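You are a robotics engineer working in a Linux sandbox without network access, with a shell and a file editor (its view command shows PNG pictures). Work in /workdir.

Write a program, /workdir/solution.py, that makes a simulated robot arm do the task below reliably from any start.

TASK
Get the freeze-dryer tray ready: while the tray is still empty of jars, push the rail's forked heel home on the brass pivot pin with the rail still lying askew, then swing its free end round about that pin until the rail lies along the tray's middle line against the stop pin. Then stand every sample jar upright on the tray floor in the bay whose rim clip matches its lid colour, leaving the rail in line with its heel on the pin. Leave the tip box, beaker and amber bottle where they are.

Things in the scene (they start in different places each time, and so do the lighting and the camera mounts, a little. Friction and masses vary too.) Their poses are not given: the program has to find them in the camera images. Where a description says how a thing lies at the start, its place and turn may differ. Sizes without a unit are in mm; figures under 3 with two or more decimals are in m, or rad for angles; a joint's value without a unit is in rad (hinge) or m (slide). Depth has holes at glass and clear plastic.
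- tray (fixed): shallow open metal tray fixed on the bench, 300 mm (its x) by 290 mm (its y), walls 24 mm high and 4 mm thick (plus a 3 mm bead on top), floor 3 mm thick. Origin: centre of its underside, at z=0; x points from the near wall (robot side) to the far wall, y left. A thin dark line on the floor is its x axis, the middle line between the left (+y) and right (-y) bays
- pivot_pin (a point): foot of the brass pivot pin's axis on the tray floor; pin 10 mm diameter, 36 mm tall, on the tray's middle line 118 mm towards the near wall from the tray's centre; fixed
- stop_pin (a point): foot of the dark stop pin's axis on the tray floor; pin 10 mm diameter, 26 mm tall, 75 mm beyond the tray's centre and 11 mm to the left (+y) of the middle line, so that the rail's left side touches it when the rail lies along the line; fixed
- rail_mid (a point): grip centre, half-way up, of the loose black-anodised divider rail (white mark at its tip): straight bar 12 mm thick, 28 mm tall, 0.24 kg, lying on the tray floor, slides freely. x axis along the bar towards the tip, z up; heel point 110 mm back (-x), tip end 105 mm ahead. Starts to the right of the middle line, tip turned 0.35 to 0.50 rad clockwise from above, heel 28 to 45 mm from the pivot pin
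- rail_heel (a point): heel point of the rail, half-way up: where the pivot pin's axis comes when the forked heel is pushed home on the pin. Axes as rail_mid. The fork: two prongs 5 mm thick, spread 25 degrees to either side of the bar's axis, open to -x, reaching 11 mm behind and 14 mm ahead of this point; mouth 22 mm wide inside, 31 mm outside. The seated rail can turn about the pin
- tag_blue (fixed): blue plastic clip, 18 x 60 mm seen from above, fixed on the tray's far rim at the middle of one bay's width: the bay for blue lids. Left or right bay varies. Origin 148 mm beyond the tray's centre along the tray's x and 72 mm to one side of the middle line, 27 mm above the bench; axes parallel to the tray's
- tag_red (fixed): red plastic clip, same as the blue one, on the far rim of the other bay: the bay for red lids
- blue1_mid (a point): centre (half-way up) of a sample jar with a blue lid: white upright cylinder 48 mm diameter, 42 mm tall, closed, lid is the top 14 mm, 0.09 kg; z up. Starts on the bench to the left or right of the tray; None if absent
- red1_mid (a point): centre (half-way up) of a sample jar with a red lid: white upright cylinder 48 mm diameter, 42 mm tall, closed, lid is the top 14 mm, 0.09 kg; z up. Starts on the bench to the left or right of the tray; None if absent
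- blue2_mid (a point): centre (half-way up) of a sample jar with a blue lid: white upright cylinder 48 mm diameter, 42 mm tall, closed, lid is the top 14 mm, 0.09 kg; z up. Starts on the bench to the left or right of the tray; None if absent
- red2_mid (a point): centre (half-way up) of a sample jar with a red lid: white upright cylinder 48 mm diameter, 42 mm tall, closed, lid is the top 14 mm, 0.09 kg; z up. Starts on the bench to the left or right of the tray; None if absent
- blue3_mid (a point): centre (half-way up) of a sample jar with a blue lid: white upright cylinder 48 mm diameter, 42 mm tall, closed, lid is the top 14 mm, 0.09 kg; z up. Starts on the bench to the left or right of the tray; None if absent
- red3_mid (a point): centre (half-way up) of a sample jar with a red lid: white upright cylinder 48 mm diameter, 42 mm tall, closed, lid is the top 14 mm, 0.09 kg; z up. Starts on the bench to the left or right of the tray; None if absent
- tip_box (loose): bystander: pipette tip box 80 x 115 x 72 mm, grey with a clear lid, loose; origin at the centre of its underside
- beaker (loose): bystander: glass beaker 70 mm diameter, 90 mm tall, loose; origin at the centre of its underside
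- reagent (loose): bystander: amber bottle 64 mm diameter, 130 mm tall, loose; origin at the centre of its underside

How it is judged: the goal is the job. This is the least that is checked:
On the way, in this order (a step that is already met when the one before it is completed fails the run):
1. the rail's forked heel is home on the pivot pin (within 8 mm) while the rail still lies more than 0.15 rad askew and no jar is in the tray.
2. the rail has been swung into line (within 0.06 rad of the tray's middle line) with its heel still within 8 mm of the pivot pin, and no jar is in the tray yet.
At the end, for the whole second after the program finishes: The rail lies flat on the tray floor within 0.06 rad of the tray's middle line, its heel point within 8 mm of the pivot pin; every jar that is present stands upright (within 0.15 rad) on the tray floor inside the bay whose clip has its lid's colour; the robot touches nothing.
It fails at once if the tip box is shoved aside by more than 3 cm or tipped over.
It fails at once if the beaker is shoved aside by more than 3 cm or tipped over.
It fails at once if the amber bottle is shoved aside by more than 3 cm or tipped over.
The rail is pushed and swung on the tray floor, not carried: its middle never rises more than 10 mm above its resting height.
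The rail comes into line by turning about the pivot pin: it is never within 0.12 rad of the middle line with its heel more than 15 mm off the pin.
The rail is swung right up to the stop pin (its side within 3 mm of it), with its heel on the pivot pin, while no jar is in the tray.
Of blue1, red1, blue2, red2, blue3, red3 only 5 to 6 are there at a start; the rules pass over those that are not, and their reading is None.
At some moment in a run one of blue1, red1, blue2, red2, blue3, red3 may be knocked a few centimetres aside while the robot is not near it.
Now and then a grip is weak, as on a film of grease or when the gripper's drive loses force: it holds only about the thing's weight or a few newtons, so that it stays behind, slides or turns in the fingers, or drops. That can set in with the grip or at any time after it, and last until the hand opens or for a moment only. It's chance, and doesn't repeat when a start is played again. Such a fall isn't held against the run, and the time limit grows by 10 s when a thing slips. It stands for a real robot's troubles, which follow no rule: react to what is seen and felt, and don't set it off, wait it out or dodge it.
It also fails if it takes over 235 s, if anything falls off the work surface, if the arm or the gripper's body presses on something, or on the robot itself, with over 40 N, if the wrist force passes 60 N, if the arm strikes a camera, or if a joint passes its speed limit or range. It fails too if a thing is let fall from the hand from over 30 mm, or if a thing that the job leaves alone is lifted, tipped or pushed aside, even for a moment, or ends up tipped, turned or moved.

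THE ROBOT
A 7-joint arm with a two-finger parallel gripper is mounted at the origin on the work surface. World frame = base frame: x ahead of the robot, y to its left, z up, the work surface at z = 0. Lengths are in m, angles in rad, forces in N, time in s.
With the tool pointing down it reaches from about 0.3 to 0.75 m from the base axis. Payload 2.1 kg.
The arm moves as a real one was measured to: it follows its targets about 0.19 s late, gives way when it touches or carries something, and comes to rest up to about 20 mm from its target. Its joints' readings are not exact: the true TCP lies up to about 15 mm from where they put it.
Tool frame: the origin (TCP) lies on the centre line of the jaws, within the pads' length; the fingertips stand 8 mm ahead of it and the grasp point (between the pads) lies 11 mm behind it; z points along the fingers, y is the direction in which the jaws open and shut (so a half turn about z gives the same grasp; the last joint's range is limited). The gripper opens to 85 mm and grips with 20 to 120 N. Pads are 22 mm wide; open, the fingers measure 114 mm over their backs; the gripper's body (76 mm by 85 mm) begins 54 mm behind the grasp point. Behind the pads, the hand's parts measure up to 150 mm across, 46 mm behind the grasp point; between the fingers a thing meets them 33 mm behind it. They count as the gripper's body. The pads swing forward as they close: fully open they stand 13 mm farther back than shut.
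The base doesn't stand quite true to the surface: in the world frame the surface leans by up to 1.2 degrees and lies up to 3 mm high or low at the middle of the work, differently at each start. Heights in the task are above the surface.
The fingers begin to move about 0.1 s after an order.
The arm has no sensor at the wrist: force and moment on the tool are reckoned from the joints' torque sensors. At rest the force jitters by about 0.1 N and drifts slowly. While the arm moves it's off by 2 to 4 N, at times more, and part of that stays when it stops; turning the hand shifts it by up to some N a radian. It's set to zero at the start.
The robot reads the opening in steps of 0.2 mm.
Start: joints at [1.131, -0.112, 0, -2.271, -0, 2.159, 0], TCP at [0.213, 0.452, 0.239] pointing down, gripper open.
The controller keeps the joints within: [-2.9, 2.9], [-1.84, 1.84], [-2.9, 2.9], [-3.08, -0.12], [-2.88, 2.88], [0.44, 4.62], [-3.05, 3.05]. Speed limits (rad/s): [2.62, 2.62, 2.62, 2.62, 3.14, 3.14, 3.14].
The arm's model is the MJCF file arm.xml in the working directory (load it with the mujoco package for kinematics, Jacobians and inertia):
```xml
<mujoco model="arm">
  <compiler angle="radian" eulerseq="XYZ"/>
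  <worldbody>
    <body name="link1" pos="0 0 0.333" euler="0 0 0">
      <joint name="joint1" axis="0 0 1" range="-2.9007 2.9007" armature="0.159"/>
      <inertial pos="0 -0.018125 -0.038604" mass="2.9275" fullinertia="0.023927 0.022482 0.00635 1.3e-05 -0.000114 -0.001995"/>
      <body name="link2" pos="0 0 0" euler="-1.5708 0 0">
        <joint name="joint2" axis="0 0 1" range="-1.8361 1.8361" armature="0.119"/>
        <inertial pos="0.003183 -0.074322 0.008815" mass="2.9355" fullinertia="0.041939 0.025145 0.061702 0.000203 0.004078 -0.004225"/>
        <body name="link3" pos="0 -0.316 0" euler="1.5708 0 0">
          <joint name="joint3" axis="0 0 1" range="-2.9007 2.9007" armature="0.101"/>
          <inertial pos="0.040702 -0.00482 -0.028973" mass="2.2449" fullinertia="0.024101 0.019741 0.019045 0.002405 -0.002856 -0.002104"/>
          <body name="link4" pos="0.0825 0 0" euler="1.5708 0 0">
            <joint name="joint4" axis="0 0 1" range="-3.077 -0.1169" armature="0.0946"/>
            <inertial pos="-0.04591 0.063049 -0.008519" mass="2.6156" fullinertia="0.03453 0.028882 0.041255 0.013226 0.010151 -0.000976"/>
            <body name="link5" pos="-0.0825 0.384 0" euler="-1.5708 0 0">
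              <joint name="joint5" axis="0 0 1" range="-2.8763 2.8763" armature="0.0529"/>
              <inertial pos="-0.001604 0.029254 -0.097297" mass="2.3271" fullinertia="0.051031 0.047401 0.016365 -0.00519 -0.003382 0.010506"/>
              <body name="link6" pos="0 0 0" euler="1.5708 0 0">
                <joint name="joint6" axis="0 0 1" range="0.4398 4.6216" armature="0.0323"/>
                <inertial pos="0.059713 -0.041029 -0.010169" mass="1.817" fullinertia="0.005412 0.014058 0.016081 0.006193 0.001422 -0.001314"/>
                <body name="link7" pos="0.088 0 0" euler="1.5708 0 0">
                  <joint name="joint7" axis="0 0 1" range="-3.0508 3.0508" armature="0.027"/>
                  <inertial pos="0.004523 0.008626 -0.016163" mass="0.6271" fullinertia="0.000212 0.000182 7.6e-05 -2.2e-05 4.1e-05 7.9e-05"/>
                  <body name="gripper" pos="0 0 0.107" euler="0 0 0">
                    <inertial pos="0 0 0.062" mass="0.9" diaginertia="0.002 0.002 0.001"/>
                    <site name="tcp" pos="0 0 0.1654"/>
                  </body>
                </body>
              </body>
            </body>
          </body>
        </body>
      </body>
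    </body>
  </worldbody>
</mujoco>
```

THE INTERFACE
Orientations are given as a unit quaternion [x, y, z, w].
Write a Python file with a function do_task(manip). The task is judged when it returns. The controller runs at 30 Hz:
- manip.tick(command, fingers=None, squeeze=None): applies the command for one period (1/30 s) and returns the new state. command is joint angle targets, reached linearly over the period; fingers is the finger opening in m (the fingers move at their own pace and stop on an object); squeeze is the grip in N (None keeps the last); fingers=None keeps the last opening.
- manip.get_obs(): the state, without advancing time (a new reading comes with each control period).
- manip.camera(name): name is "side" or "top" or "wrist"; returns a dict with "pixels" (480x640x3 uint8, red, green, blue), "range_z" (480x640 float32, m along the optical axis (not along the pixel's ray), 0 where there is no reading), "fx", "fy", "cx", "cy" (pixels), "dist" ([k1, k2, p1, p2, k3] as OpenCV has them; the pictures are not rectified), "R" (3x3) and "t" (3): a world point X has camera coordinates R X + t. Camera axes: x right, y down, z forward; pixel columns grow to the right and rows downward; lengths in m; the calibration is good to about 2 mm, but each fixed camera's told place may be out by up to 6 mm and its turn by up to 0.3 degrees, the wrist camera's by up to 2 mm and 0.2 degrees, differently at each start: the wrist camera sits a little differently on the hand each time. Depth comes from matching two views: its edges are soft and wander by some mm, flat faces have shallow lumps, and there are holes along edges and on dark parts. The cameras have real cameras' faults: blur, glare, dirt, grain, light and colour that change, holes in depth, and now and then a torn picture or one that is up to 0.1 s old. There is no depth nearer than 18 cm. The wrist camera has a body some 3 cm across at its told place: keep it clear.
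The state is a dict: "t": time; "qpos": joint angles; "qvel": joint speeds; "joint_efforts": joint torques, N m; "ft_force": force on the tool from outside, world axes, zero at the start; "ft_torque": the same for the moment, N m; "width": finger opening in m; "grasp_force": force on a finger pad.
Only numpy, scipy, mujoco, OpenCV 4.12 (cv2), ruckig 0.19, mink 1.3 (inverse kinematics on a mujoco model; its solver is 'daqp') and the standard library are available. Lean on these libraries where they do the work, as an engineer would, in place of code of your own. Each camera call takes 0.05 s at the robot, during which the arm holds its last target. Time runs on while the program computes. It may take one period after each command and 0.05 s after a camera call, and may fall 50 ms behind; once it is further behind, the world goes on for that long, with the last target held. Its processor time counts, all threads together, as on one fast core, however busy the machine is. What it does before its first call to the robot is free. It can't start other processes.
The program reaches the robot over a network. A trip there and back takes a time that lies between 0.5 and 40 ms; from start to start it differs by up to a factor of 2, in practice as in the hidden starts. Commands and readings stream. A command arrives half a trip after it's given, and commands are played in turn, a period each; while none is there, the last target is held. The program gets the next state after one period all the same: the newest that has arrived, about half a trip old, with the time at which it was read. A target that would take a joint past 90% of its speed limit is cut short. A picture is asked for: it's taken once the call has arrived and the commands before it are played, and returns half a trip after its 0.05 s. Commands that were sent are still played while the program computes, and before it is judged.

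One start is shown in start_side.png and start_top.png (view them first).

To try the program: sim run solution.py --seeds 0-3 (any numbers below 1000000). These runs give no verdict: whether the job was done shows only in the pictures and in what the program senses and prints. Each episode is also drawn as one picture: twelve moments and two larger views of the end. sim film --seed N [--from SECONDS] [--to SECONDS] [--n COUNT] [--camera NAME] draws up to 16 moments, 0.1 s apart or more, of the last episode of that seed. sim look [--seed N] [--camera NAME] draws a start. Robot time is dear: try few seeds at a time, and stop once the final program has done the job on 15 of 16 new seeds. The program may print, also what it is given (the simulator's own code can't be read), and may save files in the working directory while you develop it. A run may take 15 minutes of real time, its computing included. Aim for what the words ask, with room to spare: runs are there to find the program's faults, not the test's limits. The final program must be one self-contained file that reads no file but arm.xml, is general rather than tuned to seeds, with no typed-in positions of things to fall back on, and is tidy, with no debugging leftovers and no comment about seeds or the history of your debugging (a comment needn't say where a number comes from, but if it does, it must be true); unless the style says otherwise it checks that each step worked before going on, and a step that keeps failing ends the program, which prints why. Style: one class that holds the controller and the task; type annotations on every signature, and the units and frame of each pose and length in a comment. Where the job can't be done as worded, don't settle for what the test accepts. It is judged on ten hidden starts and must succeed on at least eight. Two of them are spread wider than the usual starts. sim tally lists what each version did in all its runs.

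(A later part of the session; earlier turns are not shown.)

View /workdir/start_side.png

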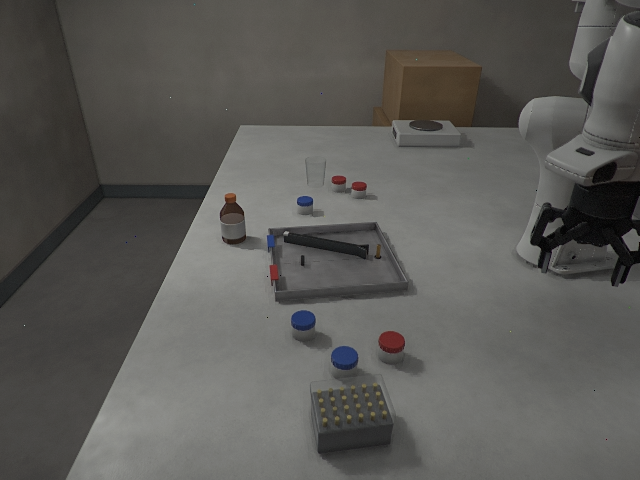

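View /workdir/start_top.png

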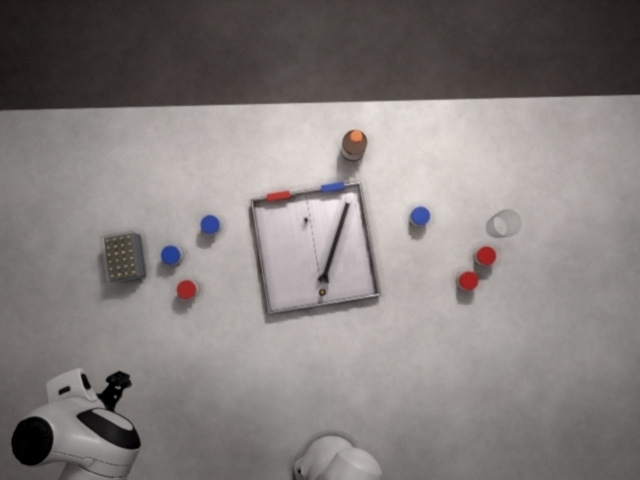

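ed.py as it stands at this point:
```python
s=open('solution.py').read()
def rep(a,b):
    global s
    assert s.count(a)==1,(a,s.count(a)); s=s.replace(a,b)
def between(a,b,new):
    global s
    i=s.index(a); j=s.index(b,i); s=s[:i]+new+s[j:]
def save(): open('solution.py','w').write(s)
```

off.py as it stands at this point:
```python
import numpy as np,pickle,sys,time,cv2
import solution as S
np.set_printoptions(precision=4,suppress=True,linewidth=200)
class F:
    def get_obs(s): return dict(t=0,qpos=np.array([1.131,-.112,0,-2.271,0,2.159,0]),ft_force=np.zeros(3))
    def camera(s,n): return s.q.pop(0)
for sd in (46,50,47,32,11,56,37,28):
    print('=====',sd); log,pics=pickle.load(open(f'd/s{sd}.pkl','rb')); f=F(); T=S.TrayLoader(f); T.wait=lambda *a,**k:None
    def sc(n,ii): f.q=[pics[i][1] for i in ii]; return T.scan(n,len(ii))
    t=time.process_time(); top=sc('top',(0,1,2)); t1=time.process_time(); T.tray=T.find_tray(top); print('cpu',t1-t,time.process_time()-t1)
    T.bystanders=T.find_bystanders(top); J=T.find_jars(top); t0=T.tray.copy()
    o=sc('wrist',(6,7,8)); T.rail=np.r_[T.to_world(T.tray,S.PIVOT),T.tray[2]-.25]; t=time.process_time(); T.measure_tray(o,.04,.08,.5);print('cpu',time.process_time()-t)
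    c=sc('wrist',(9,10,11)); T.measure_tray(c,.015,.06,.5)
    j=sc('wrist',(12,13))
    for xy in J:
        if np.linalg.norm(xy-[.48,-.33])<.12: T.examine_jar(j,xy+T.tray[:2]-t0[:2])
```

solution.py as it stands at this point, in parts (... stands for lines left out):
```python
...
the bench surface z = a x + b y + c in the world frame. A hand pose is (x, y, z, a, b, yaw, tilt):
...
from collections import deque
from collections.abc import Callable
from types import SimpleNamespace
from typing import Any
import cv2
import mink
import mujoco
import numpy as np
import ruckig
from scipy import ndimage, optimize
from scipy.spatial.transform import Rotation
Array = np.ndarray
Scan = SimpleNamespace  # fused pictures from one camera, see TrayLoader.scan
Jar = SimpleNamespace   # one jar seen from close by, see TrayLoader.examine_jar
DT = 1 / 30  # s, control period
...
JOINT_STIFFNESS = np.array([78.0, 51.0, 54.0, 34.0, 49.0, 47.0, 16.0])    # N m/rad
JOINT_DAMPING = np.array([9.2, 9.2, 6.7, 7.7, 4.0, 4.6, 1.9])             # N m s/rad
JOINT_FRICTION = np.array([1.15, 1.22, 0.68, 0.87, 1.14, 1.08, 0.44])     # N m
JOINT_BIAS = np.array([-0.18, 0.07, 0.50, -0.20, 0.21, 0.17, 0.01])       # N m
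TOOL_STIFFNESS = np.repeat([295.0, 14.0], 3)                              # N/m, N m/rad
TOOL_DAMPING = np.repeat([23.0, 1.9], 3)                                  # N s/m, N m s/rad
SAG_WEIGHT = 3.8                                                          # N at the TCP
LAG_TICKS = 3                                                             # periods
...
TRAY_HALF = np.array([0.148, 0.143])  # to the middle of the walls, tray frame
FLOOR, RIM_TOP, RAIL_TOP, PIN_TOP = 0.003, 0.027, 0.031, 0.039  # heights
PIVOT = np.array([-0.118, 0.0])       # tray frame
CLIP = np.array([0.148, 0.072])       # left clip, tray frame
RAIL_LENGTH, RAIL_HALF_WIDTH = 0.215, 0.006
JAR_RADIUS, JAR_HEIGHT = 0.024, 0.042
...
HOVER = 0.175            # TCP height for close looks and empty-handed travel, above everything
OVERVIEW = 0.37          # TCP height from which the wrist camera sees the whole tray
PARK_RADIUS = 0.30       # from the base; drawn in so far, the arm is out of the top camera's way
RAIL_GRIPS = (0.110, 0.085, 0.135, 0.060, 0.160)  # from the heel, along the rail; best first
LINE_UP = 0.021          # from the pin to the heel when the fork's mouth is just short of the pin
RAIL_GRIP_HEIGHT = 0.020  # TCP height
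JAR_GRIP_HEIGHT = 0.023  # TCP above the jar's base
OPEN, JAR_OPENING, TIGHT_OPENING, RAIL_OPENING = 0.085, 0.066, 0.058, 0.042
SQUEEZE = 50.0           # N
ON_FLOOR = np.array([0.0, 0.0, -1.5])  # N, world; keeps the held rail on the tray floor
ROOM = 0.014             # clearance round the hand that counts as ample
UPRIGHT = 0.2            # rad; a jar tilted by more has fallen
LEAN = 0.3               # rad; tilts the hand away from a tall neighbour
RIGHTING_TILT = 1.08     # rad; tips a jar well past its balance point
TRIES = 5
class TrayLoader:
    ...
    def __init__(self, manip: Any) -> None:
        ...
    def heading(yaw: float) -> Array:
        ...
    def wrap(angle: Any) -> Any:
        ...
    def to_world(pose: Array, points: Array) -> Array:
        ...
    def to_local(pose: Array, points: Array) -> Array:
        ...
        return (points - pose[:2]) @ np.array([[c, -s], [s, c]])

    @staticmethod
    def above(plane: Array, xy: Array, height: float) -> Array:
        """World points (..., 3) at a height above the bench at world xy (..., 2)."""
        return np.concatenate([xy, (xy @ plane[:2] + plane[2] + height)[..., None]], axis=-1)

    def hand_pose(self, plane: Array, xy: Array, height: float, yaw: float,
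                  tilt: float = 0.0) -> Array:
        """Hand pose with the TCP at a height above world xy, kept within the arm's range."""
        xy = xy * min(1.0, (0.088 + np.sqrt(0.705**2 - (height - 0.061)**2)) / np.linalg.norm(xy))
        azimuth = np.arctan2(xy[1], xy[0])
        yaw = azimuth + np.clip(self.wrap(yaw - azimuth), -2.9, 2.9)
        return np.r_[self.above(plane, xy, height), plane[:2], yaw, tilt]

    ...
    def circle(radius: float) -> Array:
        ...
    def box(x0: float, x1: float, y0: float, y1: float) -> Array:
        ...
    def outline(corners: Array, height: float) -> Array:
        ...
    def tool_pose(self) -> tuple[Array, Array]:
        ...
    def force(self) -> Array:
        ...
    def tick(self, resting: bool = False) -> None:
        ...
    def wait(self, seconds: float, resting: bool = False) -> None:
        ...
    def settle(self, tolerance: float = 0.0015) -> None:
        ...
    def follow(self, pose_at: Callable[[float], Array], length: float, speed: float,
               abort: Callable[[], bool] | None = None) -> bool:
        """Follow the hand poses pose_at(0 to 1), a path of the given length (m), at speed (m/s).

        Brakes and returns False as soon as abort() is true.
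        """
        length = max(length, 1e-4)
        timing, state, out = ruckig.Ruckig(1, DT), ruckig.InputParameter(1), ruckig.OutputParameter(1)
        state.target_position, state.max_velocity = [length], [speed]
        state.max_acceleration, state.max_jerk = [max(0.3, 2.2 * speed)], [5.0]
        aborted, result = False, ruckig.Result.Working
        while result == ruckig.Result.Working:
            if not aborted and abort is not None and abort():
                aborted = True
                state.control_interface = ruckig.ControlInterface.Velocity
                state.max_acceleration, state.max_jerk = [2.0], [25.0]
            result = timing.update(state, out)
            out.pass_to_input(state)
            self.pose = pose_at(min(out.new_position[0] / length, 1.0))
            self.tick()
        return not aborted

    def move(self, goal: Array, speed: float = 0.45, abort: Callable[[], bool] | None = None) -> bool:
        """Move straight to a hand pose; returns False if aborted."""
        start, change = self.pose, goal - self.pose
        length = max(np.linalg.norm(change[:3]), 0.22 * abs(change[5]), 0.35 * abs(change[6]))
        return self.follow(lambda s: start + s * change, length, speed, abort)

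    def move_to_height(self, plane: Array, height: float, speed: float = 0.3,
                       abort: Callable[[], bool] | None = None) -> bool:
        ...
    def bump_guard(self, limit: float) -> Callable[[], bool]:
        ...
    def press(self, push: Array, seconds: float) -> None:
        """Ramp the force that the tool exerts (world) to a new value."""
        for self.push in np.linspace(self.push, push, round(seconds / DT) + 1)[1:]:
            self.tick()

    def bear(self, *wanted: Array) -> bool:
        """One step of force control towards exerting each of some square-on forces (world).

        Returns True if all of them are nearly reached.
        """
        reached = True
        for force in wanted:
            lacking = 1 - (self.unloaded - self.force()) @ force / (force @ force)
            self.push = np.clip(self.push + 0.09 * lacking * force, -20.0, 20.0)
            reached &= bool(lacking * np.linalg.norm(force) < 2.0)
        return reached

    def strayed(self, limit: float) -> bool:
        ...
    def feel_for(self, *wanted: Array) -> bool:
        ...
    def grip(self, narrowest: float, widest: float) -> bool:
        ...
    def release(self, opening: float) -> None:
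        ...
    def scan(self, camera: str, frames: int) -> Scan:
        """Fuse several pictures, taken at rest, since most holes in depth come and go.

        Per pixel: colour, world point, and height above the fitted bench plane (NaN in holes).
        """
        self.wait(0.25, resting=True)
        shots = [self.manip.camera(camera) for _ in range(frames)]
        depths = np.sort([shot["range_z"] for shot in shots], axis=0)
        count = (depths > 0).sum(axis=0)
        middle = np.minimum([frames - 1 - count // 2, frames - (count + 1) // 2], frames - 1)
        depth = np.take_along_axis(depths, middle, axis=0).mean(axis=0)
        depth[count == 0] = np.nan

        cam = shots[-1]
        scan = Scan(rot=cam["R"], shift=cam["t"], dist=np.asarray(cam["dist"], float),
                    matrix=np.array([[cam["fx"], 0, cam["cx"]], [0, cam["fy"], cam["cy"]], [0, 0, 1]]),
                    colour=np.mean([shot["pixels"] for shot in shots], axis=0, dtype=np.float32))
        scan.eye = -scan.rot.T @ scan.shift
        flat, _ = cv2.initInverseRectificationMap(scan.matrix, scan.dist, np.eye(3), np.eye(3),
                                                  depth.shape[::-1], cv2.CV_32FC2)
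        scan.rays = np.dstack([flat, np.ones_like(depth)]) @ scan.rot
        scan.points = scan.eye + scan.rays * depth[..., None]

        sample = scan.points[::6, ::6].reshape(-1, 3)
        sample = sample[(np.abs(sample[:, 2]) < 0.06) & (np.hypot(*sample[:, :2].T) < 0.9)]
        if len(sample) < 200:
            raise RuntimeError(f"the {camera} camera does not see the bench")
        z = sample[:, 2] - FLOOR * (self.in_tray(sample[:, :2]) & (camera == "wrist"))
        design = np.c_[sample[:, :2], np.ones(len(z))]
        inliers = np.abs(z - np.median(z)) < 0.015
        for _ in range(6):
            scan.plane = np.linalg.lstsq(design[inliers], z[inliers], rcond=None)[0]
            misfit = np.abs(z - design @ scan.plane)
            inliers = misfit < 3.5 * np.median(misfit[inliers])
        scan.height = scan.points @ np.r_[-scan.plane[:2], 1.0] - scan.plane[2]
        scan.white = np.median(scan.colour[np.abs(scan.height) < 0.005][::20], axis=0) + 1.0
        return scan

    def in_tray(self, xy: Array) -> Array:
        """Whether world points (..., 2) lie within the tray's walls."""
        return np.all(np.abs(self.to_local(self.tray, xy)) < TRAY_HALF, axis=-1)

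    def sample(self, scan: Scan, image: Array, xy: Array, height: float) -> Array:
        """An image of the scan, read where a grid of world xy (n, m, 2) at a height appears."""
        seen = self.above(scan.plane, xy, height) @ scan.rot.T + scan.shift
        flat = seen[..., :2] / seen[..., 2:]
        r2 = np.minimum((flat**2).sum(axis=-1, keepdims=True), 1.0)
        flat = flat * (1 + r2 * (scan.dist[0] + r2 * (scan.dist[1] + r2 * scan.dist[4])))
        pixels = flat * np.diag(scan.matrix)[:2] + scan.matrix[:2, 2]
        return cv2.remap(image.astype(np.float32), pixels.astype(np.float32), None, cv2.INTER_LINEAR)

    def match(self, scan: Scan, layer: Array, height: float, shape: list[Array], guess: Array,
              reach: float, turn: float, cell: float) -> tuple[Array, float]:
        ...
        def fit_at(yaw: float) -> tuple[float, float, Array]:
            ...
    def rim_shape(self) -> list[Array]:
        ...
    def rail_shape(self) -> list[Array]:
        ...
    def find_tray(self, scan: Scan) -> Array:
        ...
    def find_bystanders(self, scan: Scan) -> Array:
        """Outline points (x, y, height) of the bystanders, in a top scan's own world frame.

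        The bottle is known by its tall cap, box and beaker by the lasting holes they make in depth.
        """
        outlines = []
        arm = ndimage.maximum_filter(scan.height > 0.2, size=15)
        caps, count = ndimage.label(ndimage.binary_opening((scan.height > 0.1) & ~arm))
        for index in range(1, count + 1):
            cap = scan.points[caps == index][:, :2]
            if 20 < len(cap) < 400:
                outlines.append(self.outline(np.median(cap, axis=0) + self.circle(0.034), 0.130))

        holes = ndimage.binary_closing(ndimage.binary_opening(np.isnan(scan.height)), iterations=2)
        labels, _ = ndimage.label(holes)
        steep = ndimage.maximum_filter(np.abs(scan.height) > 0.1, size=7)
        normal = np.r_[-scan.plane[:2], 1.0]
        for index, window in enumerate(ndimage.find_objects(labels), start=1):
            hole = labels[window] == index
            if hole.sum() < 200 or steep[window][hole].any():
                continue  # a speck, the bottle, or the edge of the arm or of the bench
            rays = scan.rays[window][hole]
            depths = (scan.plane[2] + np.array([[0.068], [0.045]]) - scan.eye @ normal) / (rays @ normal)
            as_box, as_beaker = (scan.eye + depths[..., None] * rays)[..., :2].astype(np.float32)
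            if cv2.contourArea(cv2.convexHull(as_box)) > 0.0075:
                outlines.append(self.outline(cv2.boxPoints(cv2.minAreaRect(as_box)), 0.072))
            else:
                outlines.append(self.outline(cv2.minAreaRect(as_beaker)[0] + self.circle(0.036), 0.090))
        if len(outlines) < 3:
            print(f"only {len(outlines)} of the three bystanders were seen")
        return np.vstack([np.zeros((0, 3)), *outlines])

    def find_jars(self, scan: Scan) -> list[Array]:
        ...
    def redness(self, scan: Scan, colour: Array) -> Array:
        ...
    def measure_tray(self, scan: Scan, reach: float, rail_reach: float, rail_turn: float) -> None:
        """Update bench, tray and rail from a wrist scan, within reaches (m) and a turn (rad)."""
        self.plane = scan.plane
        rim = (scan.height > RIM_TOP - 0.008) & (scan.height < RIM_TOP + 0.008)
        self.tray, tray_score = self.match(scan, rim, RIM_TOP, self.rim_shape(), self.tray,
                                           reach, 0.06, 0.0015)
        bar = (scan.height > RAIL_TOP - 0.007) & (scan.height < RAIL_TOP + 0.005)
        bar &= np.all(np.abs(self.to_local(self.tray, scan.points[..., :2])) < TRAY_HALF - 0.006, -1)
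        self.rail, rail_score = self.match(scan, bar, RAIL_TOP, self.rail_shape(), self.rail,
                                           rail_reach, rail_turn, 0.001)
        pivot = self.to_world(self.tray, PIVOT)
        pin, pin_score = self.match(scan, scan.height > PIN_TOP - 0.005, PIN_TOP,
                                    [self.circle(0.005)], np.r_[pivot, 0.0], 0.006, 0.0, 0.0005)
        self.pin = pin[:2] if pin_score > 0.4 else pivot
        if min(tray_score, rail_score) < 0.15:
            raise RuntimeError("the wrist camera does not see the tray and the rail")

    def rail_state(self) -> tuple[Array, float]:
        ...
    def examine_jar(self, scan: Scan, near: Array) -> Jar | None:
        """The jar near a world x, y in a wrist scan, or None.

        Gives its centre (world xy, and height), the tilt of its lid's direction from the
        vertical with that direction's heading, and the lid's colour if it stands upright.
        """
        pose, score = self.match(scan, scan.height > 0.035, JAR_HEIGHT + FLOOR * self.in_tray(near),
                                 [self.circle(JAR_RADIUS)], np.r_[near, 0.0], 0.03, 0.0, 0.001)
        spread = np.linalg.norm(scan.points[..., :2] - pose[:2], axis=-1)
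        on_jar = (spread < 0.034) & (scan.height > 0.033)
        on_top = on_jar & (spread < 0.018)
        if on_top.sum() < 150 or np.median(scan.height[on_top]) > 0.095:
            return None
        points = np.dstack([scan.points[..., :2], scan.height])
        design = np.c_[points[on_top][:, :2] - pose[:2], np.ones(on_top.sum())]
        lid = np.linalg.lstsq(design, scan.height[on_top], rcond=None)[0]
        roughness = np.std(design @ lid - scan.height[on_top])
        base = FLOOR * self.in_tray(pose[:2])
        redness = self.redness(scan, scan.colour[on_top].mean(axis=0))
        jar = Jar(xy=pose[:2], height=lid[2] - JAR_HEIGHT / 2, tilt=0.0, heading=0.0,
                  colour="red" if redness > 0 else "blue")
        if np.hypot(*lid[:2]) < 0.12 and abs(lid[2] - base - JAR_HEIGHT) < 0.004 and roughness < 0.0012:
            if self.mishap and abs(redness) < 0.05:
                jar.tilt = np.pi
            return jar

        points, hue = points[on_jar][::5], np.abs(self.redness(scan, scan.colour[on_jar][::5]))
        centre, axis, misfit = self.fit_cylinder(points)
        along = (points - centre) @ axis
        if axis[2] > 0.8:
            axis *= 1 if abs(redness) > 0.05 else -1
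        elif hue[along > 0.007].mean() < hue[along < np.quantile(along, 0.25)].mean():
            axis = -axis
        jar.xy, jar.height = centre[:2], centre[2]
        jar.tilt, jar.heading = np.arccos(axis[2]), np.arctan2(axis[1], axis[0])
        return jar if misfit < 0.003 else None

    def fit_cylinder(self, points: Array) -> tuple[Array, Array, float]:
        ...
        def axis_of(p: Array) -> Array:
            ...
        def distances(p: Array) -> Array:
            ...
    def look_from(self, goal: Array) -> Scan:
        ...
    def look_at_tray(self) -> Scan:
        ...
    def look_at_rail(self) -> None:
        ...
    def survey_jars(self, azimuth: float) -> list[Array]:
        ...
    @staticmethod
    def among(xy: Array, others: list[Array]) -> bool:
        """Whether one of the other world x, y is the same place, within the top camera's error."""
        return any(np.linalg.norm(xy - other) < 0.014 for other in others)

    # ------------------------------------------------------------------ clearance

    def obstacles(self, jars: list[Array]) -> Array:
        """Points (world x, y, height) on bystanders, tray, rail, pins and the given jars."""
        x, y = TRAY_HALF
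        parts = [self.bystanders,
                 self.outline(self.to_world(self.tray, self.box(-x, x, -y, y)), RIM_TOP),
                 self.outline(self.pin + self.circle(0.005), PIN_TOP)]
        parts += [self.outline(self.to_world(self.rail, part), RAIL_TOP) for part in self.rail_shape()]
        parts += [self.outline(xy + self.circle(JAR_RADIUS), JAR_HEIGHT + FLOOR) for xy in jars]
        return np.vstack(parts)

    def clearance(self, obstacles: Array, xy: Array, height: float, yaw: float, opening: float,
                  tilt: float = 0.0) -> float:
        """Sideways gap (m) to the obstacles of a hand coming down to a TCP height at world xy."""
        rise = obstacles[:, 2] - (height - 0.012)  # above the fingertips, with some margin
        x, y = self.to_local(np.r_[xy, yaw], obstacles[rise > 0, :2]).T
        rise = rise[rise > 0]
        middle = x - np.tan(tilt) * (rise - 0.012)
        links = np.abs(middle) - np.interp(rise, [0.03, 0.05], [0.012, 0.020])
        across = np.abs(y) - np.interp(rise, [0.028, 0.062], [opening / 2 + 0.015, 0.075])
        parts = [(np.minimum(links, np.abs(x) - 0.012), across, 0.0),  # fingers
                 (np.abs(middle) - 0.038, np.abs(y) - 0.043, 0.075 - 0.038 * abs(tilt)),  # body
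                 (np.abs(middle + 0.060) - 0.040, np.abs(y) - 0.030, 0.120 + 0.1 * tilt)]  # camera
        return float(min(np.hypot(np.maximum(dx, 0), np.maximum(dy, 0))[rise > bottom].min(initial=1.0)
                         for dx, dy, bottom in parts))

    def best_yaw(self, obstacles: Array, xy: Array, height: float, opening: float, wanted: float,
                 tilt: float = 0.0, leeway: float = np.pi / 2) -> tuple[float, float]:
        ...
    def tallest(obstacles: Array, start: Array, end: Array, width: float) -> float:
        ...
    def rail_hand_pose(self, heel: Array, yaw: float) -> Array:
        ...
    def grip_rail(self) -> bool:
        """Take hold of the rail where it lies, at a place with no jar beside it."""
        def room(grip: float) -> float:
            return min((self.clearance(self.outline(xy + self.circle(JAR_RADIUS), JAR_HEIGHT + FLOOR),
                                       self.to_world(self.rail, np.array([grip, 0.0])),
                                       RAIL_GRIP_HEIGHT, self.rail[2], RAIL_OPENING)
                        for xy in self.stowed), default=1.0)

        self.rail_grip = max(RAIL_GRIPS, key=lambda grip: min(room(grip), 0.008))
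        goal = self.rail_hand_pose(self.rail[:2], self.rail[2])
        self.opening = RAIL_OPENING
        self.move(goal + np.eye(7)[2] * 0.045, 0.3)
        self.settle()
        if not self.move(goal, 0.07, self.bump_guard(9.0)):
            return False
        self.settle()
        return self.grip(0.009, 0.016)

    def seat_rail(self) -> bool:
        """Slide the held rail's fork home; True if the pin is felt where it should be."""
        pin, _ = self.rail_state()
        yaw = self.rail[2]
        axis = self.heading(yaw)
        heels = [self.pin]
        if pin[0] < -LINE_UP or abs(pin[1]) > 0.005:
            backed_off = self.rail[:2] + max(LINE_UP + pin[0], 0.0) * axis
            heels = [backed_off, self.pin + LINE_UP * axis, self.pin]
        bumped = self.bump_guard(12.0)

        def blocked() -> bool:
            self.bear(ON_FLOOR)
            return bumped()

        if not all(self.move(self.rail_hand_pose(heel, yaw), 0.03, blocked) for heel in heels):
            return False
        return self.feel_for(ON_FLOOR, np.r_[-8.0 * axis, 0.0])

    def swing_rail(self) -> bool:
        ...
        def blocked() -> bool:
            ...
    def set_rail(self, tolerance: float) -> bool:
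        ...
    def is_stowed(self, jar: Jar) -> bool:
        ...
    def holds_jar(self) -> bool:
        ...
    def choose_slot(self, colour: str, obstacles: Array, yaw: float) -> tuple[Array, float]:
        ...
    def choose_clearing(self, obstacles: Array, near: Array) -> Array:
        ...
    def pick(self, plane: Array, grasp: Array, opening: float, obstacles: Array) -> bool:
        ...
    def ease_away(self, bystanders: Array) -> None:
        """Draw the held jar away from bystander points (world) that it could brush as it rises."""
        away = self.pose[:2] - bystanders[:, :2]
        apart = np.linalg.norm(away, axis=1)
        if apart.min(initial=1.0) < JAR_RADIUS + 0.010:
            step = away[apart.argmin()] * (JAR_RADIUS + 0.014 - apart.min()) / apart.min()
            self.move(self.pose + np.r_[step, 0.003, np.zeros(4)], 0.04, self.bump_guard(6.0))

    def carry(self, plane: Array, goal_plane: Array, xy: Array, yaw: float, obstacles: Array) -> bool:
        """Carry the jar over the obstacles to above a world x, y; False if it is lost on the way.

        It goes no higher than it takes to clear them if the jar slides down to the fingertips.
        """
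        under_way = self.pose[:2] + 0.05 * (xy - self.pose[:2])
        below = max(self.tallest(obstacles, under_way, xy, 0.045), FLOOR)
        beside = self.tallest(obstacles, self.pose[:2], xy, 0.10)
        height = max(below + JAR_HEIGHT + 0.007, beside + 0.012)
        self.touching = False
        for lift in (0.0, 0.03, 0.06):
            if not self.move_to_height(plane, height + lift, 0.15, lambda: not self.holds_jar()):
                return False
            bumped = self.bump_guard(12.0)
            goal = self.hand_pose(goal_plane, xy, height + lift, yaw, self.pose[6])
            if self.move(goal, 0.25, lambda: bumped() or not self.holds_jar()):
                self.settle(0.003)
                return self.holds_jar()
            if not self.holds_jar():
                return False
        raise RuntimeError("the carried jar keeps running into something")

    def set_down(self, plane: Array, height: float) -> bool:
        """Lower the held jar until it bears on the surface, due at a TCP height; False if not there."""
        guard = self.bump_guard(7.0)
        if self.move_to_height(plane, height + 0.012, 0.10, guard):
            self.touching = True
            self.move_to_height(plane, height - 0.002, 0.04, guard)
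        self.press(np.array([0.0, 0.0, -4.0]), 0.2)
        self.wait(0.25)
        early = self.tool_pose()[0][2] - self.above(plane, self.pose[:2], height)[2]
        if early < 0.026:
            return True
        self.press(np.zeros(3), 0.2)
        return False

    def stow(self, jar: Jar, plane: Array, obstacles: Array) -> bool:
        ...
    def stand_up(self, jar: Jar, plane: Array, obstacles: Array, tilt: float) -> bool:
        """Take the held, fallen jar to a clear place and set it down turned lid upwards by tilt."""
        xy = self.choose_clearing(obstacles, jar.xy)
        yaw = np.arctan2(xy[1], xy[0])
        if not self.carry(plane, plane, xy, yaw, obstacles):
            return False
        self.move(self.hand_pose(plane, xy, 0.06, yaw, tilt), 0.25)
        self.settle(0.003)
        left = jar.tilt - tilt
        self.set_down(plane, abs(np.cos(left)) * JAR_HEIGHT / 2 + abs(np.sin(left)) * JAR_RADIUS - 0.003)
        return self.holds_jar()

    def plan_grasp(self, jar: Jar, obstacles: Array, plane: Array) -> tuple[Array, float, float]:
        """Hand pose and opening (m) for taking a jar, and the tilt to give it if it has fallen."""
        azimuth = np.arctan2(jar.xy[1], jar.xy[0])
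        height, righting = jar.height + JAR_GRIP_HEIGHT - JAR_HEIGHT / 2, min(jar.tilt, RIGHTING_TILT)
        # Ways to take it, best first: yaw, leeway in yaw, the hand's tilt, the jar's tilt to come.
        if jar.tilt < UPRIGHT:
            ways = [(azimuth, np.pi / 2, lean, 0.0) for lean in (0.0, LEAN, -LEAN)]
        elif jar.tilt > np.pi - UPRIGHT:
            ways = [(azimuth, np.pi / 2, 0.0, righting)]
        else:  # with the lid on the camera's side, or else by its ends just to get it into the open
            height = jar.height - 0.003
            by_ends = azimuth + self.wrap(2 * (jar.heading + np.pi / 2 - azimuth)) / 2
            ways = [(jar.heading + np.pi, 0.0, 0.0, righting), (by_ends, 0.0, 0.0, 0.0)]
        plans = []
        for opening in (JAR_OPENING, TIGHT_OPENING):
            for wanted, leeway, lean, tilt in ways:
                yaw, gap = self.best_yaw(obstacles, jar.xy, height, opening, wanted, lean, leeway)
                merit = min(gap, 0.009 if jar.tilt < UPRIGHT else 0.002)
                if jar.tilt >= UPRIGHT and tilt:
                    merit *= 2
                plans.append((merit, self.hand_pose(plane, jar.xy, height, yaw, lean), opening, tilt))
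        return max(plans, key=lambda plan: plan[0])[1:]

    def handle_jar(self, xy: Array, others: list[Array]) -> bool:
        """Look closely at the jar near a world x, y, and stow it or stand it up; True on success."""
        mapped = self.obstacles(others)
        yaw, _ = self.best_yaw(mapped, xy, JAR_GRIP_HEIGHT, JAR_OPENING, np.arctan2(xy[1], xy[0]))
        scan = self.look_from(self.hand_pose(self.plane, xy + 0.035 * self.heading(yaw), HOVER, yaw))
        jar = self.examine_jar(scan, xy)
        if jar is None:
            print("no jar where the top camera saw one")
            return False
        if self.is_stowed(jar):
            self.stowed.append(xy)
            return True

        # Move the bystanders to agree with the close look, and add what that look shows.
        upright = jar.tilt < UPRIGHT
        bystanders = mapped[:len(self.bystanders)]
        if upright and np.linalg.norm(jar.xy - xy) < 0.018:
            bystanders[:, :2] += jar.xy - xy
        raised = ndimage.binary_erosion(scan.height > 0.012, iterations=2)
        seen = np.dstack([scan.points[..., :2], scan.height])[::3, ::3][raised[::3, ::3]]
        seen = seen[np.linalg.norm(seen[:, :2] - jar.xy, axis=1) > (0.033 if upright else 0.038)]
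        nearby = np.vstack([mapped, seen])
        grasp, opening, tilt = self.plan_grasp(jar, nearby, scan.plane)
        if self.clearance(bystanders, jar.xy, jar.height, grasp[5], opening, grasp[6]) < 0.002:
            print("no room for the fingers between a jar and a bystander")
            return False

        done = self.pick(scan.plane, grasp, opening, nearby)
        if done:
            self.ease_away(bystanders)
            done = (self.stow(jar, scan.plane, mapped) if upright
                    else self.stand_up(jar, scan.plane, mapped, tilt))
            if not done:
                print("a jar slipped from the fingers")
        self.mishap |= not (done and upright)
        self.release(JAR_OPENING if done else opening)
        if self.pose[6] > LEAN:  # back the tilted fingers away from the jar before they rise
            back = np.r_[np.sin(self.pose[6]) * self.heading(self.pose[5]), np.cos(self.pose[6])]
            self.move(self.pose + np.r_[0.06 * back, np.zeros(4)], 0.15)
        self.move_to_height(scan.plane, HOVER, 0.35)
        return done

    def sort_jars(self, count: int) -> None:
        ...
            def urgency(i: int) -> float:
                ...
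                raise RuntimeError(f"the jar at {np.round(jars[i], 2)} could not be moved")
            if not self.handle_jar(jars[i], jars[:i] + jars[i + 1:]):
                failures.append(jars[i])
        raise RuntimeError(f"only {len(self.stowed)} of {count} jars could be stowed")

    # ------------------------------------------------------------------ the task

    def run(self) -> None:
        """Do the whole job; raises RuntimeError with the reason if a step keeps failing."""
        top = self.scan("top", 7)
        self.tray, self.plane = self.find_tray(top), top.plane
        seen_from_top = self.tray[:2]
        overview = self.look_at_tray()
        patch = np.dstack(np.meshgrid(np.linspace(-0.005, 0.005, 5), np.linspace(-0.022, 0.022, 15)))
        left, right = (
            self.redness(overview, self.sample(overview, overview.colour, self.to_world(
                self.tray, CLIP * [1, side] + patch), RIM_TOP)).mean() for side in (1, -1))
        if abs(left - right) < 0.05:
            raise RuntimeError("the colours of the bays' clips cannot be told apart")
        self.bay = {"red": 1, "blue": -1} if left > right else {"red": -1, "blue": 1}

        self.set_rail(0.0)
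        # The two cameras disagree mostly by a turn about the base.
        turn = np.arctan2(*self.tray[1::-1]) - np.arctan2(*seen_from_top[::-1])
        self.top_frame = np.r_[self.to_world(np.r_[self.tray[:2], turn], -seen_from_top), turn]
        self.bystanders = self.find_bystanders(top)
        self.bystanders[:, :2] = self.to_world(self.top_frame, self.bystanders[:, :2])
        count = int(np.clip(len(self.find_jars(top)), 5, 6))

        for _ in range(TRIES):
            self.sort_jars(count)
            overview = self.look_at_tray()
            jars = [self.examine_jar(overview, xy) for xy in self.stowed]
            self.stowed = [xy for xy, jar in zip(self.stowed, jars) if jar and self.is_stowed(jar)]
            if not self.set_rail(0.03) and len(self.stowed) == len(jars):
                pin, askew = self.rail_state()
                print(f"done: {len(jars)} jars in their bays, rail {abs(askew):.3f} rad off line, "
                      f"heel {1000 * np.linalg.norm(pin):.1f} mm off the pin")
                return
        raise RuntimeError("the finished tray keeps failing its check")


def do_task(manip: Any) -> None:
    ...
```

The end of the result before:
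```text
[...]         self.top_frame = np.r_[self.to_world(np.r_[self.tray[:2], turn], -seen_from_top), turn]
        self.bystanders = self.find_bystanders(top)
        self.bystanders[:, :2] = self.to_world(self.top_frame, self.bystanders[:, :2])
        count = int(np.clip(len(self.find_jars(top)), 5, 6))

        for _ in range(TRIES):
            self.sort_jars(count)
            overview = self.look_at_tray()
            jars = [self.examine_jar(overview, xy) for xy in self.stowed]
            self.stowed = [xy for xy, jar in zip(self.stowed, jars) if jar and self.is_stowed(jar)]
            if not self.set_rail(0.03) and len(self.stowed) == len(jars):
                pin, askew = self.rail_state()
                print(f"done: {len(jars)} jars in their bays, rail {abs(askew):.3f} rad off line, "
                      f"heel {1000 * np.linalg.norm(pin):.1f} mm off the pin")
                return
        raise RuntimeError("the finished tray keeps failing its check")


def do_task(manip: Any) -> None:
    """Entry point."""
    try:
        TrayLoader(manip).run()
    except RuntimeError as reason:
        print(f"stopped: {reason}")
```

```bash
cd /workdir; python - <<'E'
from ed import *
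between("    def plan_grasp","    def handle_jar",'''    def plan_grasp(self, jar: Jar, obstacles: Array, plane: Array) -> tuple[Array, float, float]:
        """Hand pose and opening (m) for taking a jar, and the tilt to give it if it has fallen."""
        azimuth = np.arctan2(jar.xy[1], jar.xy[0])
        height = jar.height + JAR_GRIP_HEIGHT - JAR_HEIGHT / 2
        righting = min(jar.tilt, RIGHTING_TILT)
        # Ways to take it, best first: yaw, leeway in yaw, lean, tilt to come, gap that is enough.
        if jar.tilt < UPRIGHT:
            ways = [(azimuth, np.pi / 2, lean, 0.0, 0.009) for lean in (0.0, LEAN, -LEAN)]
        elif jar.tilt > np.pi - UPRIGHT:
            ways = [(azimuth, np.pi / 2, 0.0, righting, 0.009)]
        else:  # with the lid on the camera's side, or else by its ends to get it into the open
            height = jar.height - 0.003
            by_ends = azimuth + self.wrap(2 * (jar.heading + np.pi / 2 - azimuth)) / 2
            ways = [(jar.heading + np.pi, 0.0, 0.0, righting, 0.004),
                    (by_ends, 0.0, 0.0, 0.0, 0.002)]
        plans = []
        for opening in (JAR_OPENING, TIGHT_OPENING):
            for wanted, leeway, lean, tilt, enough in ways:
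                yaw, gap = self.best_yaw(obstacles, jar.xy, height, opening, wanted, lean, leeway)
                grasp = self.hand_pose(plane, jar.xy, height, yaw, lean)
                plans.append((min(gap, enough), grasp, opening, tilt))
        return max(plans, key=lambda plan: plan[0])[1:]

''')
between("    def run(self)","        count = int(",'''    def read_clips(self, overview: Scan) -> None:
        """Learn from the clips in a wrist scan of the tray which bay takes which colour."""
        patch = np.dstack(np.mgrid[-0.005:0.005:5j, -0.022:0.022:15j])
        patches = [self.to_world(self.tray, CLIP * [1, side] + patch) for side in (1, -1)]
        colours = [self.sample(overview, overview.colour, xy, RIM_TOP) for xy in patches]
        left, right = (self.redness(overview, colour).mean() for colour in colours)
        if abs(left - right) < 0.05:
            raise RuntimeError("the colours of the bays' clips cannot be told apart")
        self.bay = {"red": 1, "blue": -1} if left > right else {"red": -1, "blue": 1}

    def align_top_camera(self, centre: Array) -> None:
        """Bring the top camera's world frame onto the arm's, given the tray's centre (x, y) in it.

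        The two differ mostly by a turn about the base.
        """
        turn = np.arctan2(self.tray[1], self.tray[0]) - np.arctan2(centre[1], centre[0])
        self.top_frame = np.r_[self.to_world(np.r_[self.tray[:2], turn], -centre), turn]

    def run(self) -> None:
        """Do the whole job; raises RuntimeError with the reason if a step keeps failing."""
        top = self.scan("top", 7)
        tray_from_top = self.find_tray(top)
        self.tray, self.plane = tray_from_top, top.plane
        self.read_clips(self.look_at_tray())
        self.set_rail(0.0)

        self.align_top_camera(tray_from_top[:2])
        self.bystanders = self.find_bystanders(top)
        self.bystanders[:, :2] = self.to_world(self.top_frame, self.bystanders[:, :2])
''')
rep("if self.pose[6] > LEAN:  # back the tilted fingers away from the jar before they rise","if self.pose[6] > 2 * LEAN:  # back the tilted fingers away from the jar before they rise")
rep('''        timing, state, out = ruckig.Ruckig(1, DT), ruckig.InputParameter(1), ruckig.OutputParameter(1)
''','''        timing = ruckig.Ruckig(1, DT)
        state, out = ruckig.InputParameter(1), ruckig.OutputParameter(1)
''')
rep("def move(self, goal: Array, speed: float = 0.45, abort:","def move(self, goal: Array, speed: float = 0.45,\n             abort:")
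rep('''        for self.push in np.linspace(self.push, push, round(seconds / DT) + 1)[1:]:
''','''        for step in np.linspace(self.push, push, round(seconds / DT) + 1)[1:]:
            self.push = step
''')
rep("some square-on forces","some perpendicular forces")
rep('''        xy = xy * min(1.0, (0.088 + np.sqrt(0.705**2 - (height - 0.061)**2)) / np.linalg.norm(xy))
''','''        reach = 0.088 + np.sqrt(0.705**2 - (height - 0.061)**2)  # elbow almost straight
        xy = xy * min(1.0, reach / np.linalg.norm(xy))
''')
rep('''        scan = Scan(rot=cam["R"], shift=cam["t"], dist=np.asarray(cam["dist"], float),
                    matrix=np.array([[cam["fx"], 0, cam["cx"]], [0, cam["fy"], cam["cy"]], [0, 0, 1]]),
''','''        matrix = np.array([[cam["fx"], 0, cam["cx"]], [0, cam["fy"], cam["cy"]], [0, 0, 1]])
        scan = Scan(rot=cam["R"], shift=cam["t"], matrix=matrix, dist=np.array(cam["dist"], float),
''')
rep('''        pixels = flat * np.diag(scan.matrix)[:2] + scan.matrix[:2, 2]
        return cv2.remap(image.astype(np.float32), pixels.astype(np.float32), None, cv2.INTER_LINEAR)''','''        pixels = (flat * np.diag(scan.matrix)[:2] + scan.matrix[:2, 2]).astype(np.float32)
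        return cv2.remap(image.astype(np.float32), pixels, None, cv2.INTER_LINEAR)''')
rep('''            depths = (scan.plane[2] + np.array([[0.068], [0.045]]) - scan.eye @ normal) / (rays @ normal)
''','''            levels = scan.plane[2] + np.array([[0.068], [0.045]])  # box's lid, beaker's middle
            depths = (levels - scan.eye @ normal) / (rays @ normal)
''')
rep('''                outlines.append(self.outline(cv2.minAreaRect(as_beaker)[0] + self.circle(0.036), 0.090))''','''                centre = cv2.minAreaRect(as_beaker)[0]
                outlines.append(self.outline(centre + self.circle(0.036), 0.090))''')
rep('''        bar &= np.all(np.abs(self.to_local(self.tray, scan.points[..., :2])) < TRAY_HALF - 0.006, -1)''','''        bar &= self.in_tray(scan.points[..., :2], 0.006)''')
rep('''def in_tray(self, xy: Array) -> Array:
        """Whether world points (..., 2) lie within the tray's walls."""
        return np.all(np.abs(self.to_local(self.tray, xy)) < TRAY_HALF, axis=-1)''','''def in_tray(self, xy: Array, margin: float = 0.0) -> Array:
        """Whether world points (..., 2) lie within the tray's walls, by a margin (m)."""
        return np.all(np.abs(self.to_local(self.tray, xy)) < TRAY_HALF - margin, axis=-1)''')
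rep('''        if np.hypot(*lid[:2]) < 0.12 and abs(lid[2] - base - JAR_HEIGHT) < 0.004 and roughness < 0.0012:
            if self.mishap and abs(redness) < 0.05:
''','''        level = np.hypot(*lid[:2]) < 0.12 and roughness < 0.0012
        if level and abs(lid[2] - base - JAR_HEIGHT) < 0.004:
            if self.mishap and abs(redness) < 0.05:  # white on top: upside down
''')
rep("pose, score = self.match(scan, scan.height > 0.035, JAR_HEIGHT + FLOOR * self.in_tray(near),\n                                 [","pose, _ = self.match(scan, scan.height > 0.035, JAR_HEIGHT + FLOOR * self.in_tray(near),\n                             [")
rep('''        return float(min(np.hypot(np.maximum(dx, 0), np.maximum(dy, 0))[rise > bottom].min(initial=1.0)
                         for dx, dy, bottom in parts))''','''        gaps = [np.hypot(np.maximum(dx, 0), np.maximum(dy, 0))[rise > bottom]
                for dx, dy, bottom in parts]
        return float(np.concatenate(gaps).min(initial=1.0))''')
rep('''        parts += [self.outline(self.to_world(self.rail, part), RAIL_TOP) for part in self.rail_shape()]''','''        parts += [self.outline(self.to_world(self.rail, part), RAIL_TOP)
                  for part in self.rail_shape()]''')
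between("        def room(grip","        self.rail_grip = max",'''        jars = np.vstack([np.zeros((0, 3))] + [self.jar_outline(xy) for xy in self.stowed])

        def room(grip: float) -> float:
            xy = self.to_world(self.rail, np.array([grip, 0.0]))
            return self.clearance(jars, xy, RAIL_GRIP_HEIGHT, self.rail[2], RAIL_OPENING)

''')
rep('''        parts += [self.outline(xy + self.circle(JAR_RADIUS), JAR_HEIGHT + FLOOR) for xy in jars]
        return np.vstack(parts)''','''        return np.vstack(parts + [self.jar_outline(xy) for xy in jars])''')
rep('''    def obstacles(self''','''    def jar_outline(self, xy: Array) -> Array:
        """Obstacle points (world x, y, height) round a jar at a world x, y."""
        return self.outline(xy + self.circle(JAR_RADIUS), JAR_HEIGHT + FLOOR)

    def obstacles(self''')
rep("yaw: float, obstacles: Array) -> bool:\n        \"\"\"Carry","yaw: float,\n              obstacles: Array) -> bool:\n        \"\"\"Carry")
rep("Lower the held jar until it bears on the surface, due at a TCP height; False if not there.","Lower the held jar onto the surface, due at a TCP height; False if it stops short.")
rep('''        left = jar.tilt - tilt
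        self.set_down(plane, abs(np.cos(left)) * JAR_HEIGHT / 2 + abs(np.sin(left)) * JAR_RADIUS - 0.003)''','''        centre_height = np.abs(self.heading(jar.tilt - tilt)) @ [JAR_HEIGHT / 2, JAR_RADIUS]
        self.set_down(plane, centre_height - 0.003)''')
rep('''        scan = self.look_from(self.hand_pose(self.plane, xy + 0.035 * self.heading(yaw), HOVER, yaw))
''','''        spot = xy + 0.035 * self.heading(yaw)  # the camera looks almost straight down on the jar
        scan = self.look_from(self.hand_pose(self.plane, spot, HOVER, yaw))
''')
save()
E
awk 'length>100{print FILENAME": "FNR": "length}' solution.py; wc -l solution.py; grep -o 'def [a-z_]*' solution.py | sort | uniq -d
sed -i 's/T.bystanders=T.find_bystanders(top);/T.bystanders=T.find_bystanders(top); B=T.bystanders; print([(h,B[B[:,2]==h][:,:2].mean(0),(B[:,2]==h).sum()) for h in set(B[:,2])]);/; s/J=T.find_jars(top);/J=T.find_jars(top); print(len(J));/' off.py; python off.py | grep -v cpu; sed -n 300,345p solution.py; grep -n "def seat_rail" -A62 solution.py
```

```text
solution.py: 884: 101
1005 solution.py
def blocked
===== 46
[(np.float64(0.13), array([0.7845, 0.0576]), np.int64(64)), (np.float64(0.09), array([ 0.5401, -0.4588]), np.int64(64)), (np.float64(0.072), array([0.5586, 0.4487]), np.int64(92))]
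6
===== 50
[(np.float64(0.13), array([0.7695, 0.022 ]), np.int64(64)), (np.float64(0.09), array([ 0.6145, -0.5072]), np.int64(64)), (np.float64(0.072), array([0.589 , 0.4604]), np.int64(84))]
5
===== 47
[(np.float64(0.13), array([ 0.8222, -0.0086]), np.int64(64)), (np.float64(0.09), array([ 0.5928, -0.4403]), np.int64(64)), (np.float64(0.072), array([0.625 , 0.4815]), np.int64(86))]
5
===== 32
[(np.float64(0.13), array([ 0.793 , -0.0566]), np.int64(64)), (np.float64(0.09), array([ 0.6091, -0.5077]), np.int64(64)), (np.float64(0.072), array([0.5843, 0.4856]), np.int64(84))]
5
===== 11
[(np.float64(0.13), array([ 0.7857, -0.0489]), np.int64(64)), (np.float64(0.09), array([ 0.5814, -0.5037]), np.int64(64)), (np.float64(0.072), array([0.6069, 0.5532]), np.int64(84))]
6
===== 56
[(np.float64(0.13), array([0.7673, 0.0786]), np.int64(64)), (np.float64(0.09), array([ 0.5959, -0.5278]), np.int64(64)), (np.float64(0.072), array([0.5771, 0.5178]), np.int64(84))]
5
===== 37
[(np.float64(0.13), array([ 0.4136, -0.0084]), np.int64(128)), (np.float64(0.09), array([ 0.551 , -0.5235]), np.int64(64)), (np.float64(0.072), array([0.6061, 0.4666]), np.int64(84))]
5
===== 28
[(np.float64(0.13), array([ 0.7859, -0.0212]), np.int64(64)), (np.float64(0.09), array([ 0.5814, -0.4654]), np.int64(64)), (np.float64(0.072), array([0.5444, 0.527 ]), np.int64(84))]
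6
    def grip(self, narrowest: float, widest: float) -> bool:
        """Close the fingers; True if they stop on something of a width (m) within the bounds."""
        self.opening, self.touching, self.unloaded = 0.0, True, self.force()
        self.wait(0.3)
        for _ in range(30):
            before = self.obs["width"]
            self.wait(0.1)
            if abs(self.obs["width"] - before) < 0.0005:
                break
        return narrowest < self.obs["width"] < widest

    def release(self, opening: float) -> None:
        """Take the load off the arm, then open the fingers to the given width (m)."""
        self.press(np.zeros(3), 0.2)
        self.move(np.r_[self.tool_pose()[0], self.pose[3:]], 0.05)
        self.opening = opening
        for _ in range(45):
            self.tick()
            if self.obs["width"] > opening - 0.003:
                break
        self.touching = False

    # ------------------------------------------------------------------ perception

    def scan(self, camera: str, frames: int) -> Scan:
        """Fuse several pictures, taken at rest, since most holes in depth come and go.

        Per pixel: colour, world point, and height above the fitted bench plane (NaN in holes).
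        """
        self.wait(0.25, resting=True)
        shots = [self.manip.camera(camera) for _ in range(frames)]
        depths = np.sort([shot["range_z"] for shot in shots], axis=0)
        count = (depths > 0).sum(axis=0)
        middle = np.minimum([frames - 1 - count // 2, frames - (count + 1) // 2], frames - 1)
        depth = np.take_along_axis(depths, middle, axis=0).mean(axis=0)
        depth[count == 0] = np.nan

        cam = shots[-1]
        matrix = np.array([[cam["fx"], 0, cam["cx"]], [0, cam["fy"], cam["cy"]], [0, 0, 1]])
        scan = Scan(rot=cam["R"], shift=cam["t"], matrix=matrix, dist=np.array(cam["dist"], float),
                    colour=np.mean([shot["pixels"] for shot in shots], axis=0, dtype=np.float32))
        scan.eye = -scan.rot.T @ scan.shift
        flat, _ = cv2.initInverseRectificationMap(scan.matrix, scan.dist, np.eye(3), np.eye(3),
                                                  depth.shape[::-1], cv2.CV_32FC2)
        scan.rays = np.dstack([flat, np.ones_like(depth)]) @ scan.rot
        scan.points = scan.eye + scan.rays * depth[..., None]
675:    def seat_rail(self) -> bool:
676-        """Slide the held rail's fork home; True if the pin is felt where it should be."""
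677-        pin, _ = self.rail_state()
678-        yaw = self.rail[2]
679-        axis = self.heading(yaw)
680-        heels = [self.pin]
681-        if pin[0] < -LINE_UP or abs(pin[1]) > 0.005:
682-            backed_off = self.rail[:2] + max(LINE_UP + pin[0], 0.0) * axis
683-            heels = [backed_off, self.pin + LINE_UP * axis, self.pin]
684-        bumped = self.bump_guard(12.0)
685-
686-        def blocked() -> bool:
687-            self.bear(ON_FLOOR)
688-            return bumped()
689-
690-        if not all(self.move(self.rail_hand_pose(heel, yaw), 0.03, blocked) for heel in heels):
691-            return False
692-        return self.feel_for(ON_FLOOR, np.r_[-8.0 * axis, 0.0])
693-
694-    def swing_rail(self) -> bool:
695-        """Turn the seated rail about the pin; True if the stop pin is felt on the middle line."""
696-        start, end = self.pose[5], self.tray[2]
697-        hand = self.tool_pose()[0][:2]
698-        self.rail_grip = (hand - self.pin) @ self.heading(start)
699-        heel = hand - self.rail_grip * self.heading(start)
700-        self.move(self.rail_hand_pose(heel, start), 0.03)
701-        bumped = self.bump_guard(14.0)
702-
703-        def blocked() -> bool:
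704-            self.bear(ON_FLOOR, np.r_[-5.0 * self.heading(self.pose[5]), 0.0])
705-            return bumped() or self.strayed(0.010)
706-
707-        if not self.follow(lambda s: self.rail_hand_pose(heel, start + s * (end - start)),
708-                           self.rail_grip * abs(end - start), 0.025, blocked):
709-            return False
710-        return self.feel_for(ON_FLOOR, np.r_[-5.0 * self.heading(end), 0.0],
711-                             np.r_[7.0 * self.heading(end + np.pi / 2), 0.0])
712-
713-    def set_rail(self, tolerance: float) -> bool:
714-        """Seat and swing the rail until it is seen on the pin and in line; True if it was touched.
715-
716-        Unless the stop pin has just been felt, it has to be within tolerance (rad) of the line.
717-        """
718-        at_stop = False
719-        for attempt in range(TRIES + 1):
720-            self.look_at_rail()
721-            pin, askew = self.rail_state()
722-            if np.linalg.norm(pin) < 0.005 and abs(askew) < (0.025 if at_stop else tolerance):
723-                return attempt > 0
724-            if attempt == TRIES:
725-                break
726-            if attempt:
727-                print(f"rail not set yet: heel {1000 * np.linalg.norm(pin):.0f} mm off the pin, "
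728-                      f"{askew:.2f} rad askew")
729-            at_stop = self.grip_rail() and self.seat_rail() and self.swing_rail()
730-            self.release(RAIL_OPENING)
731-            self.move_to_height(self.plane, HOVER - 0.02)
732-            if at_stop:
733-                self.rail = np.r_[self.pin, self.tray[2]]
734-        raise RuntimeError("the rail could not be set on the pivot pin and against the stop pin")
735-
736-    # ------------------------------------------------------------------ the jars
737-
```

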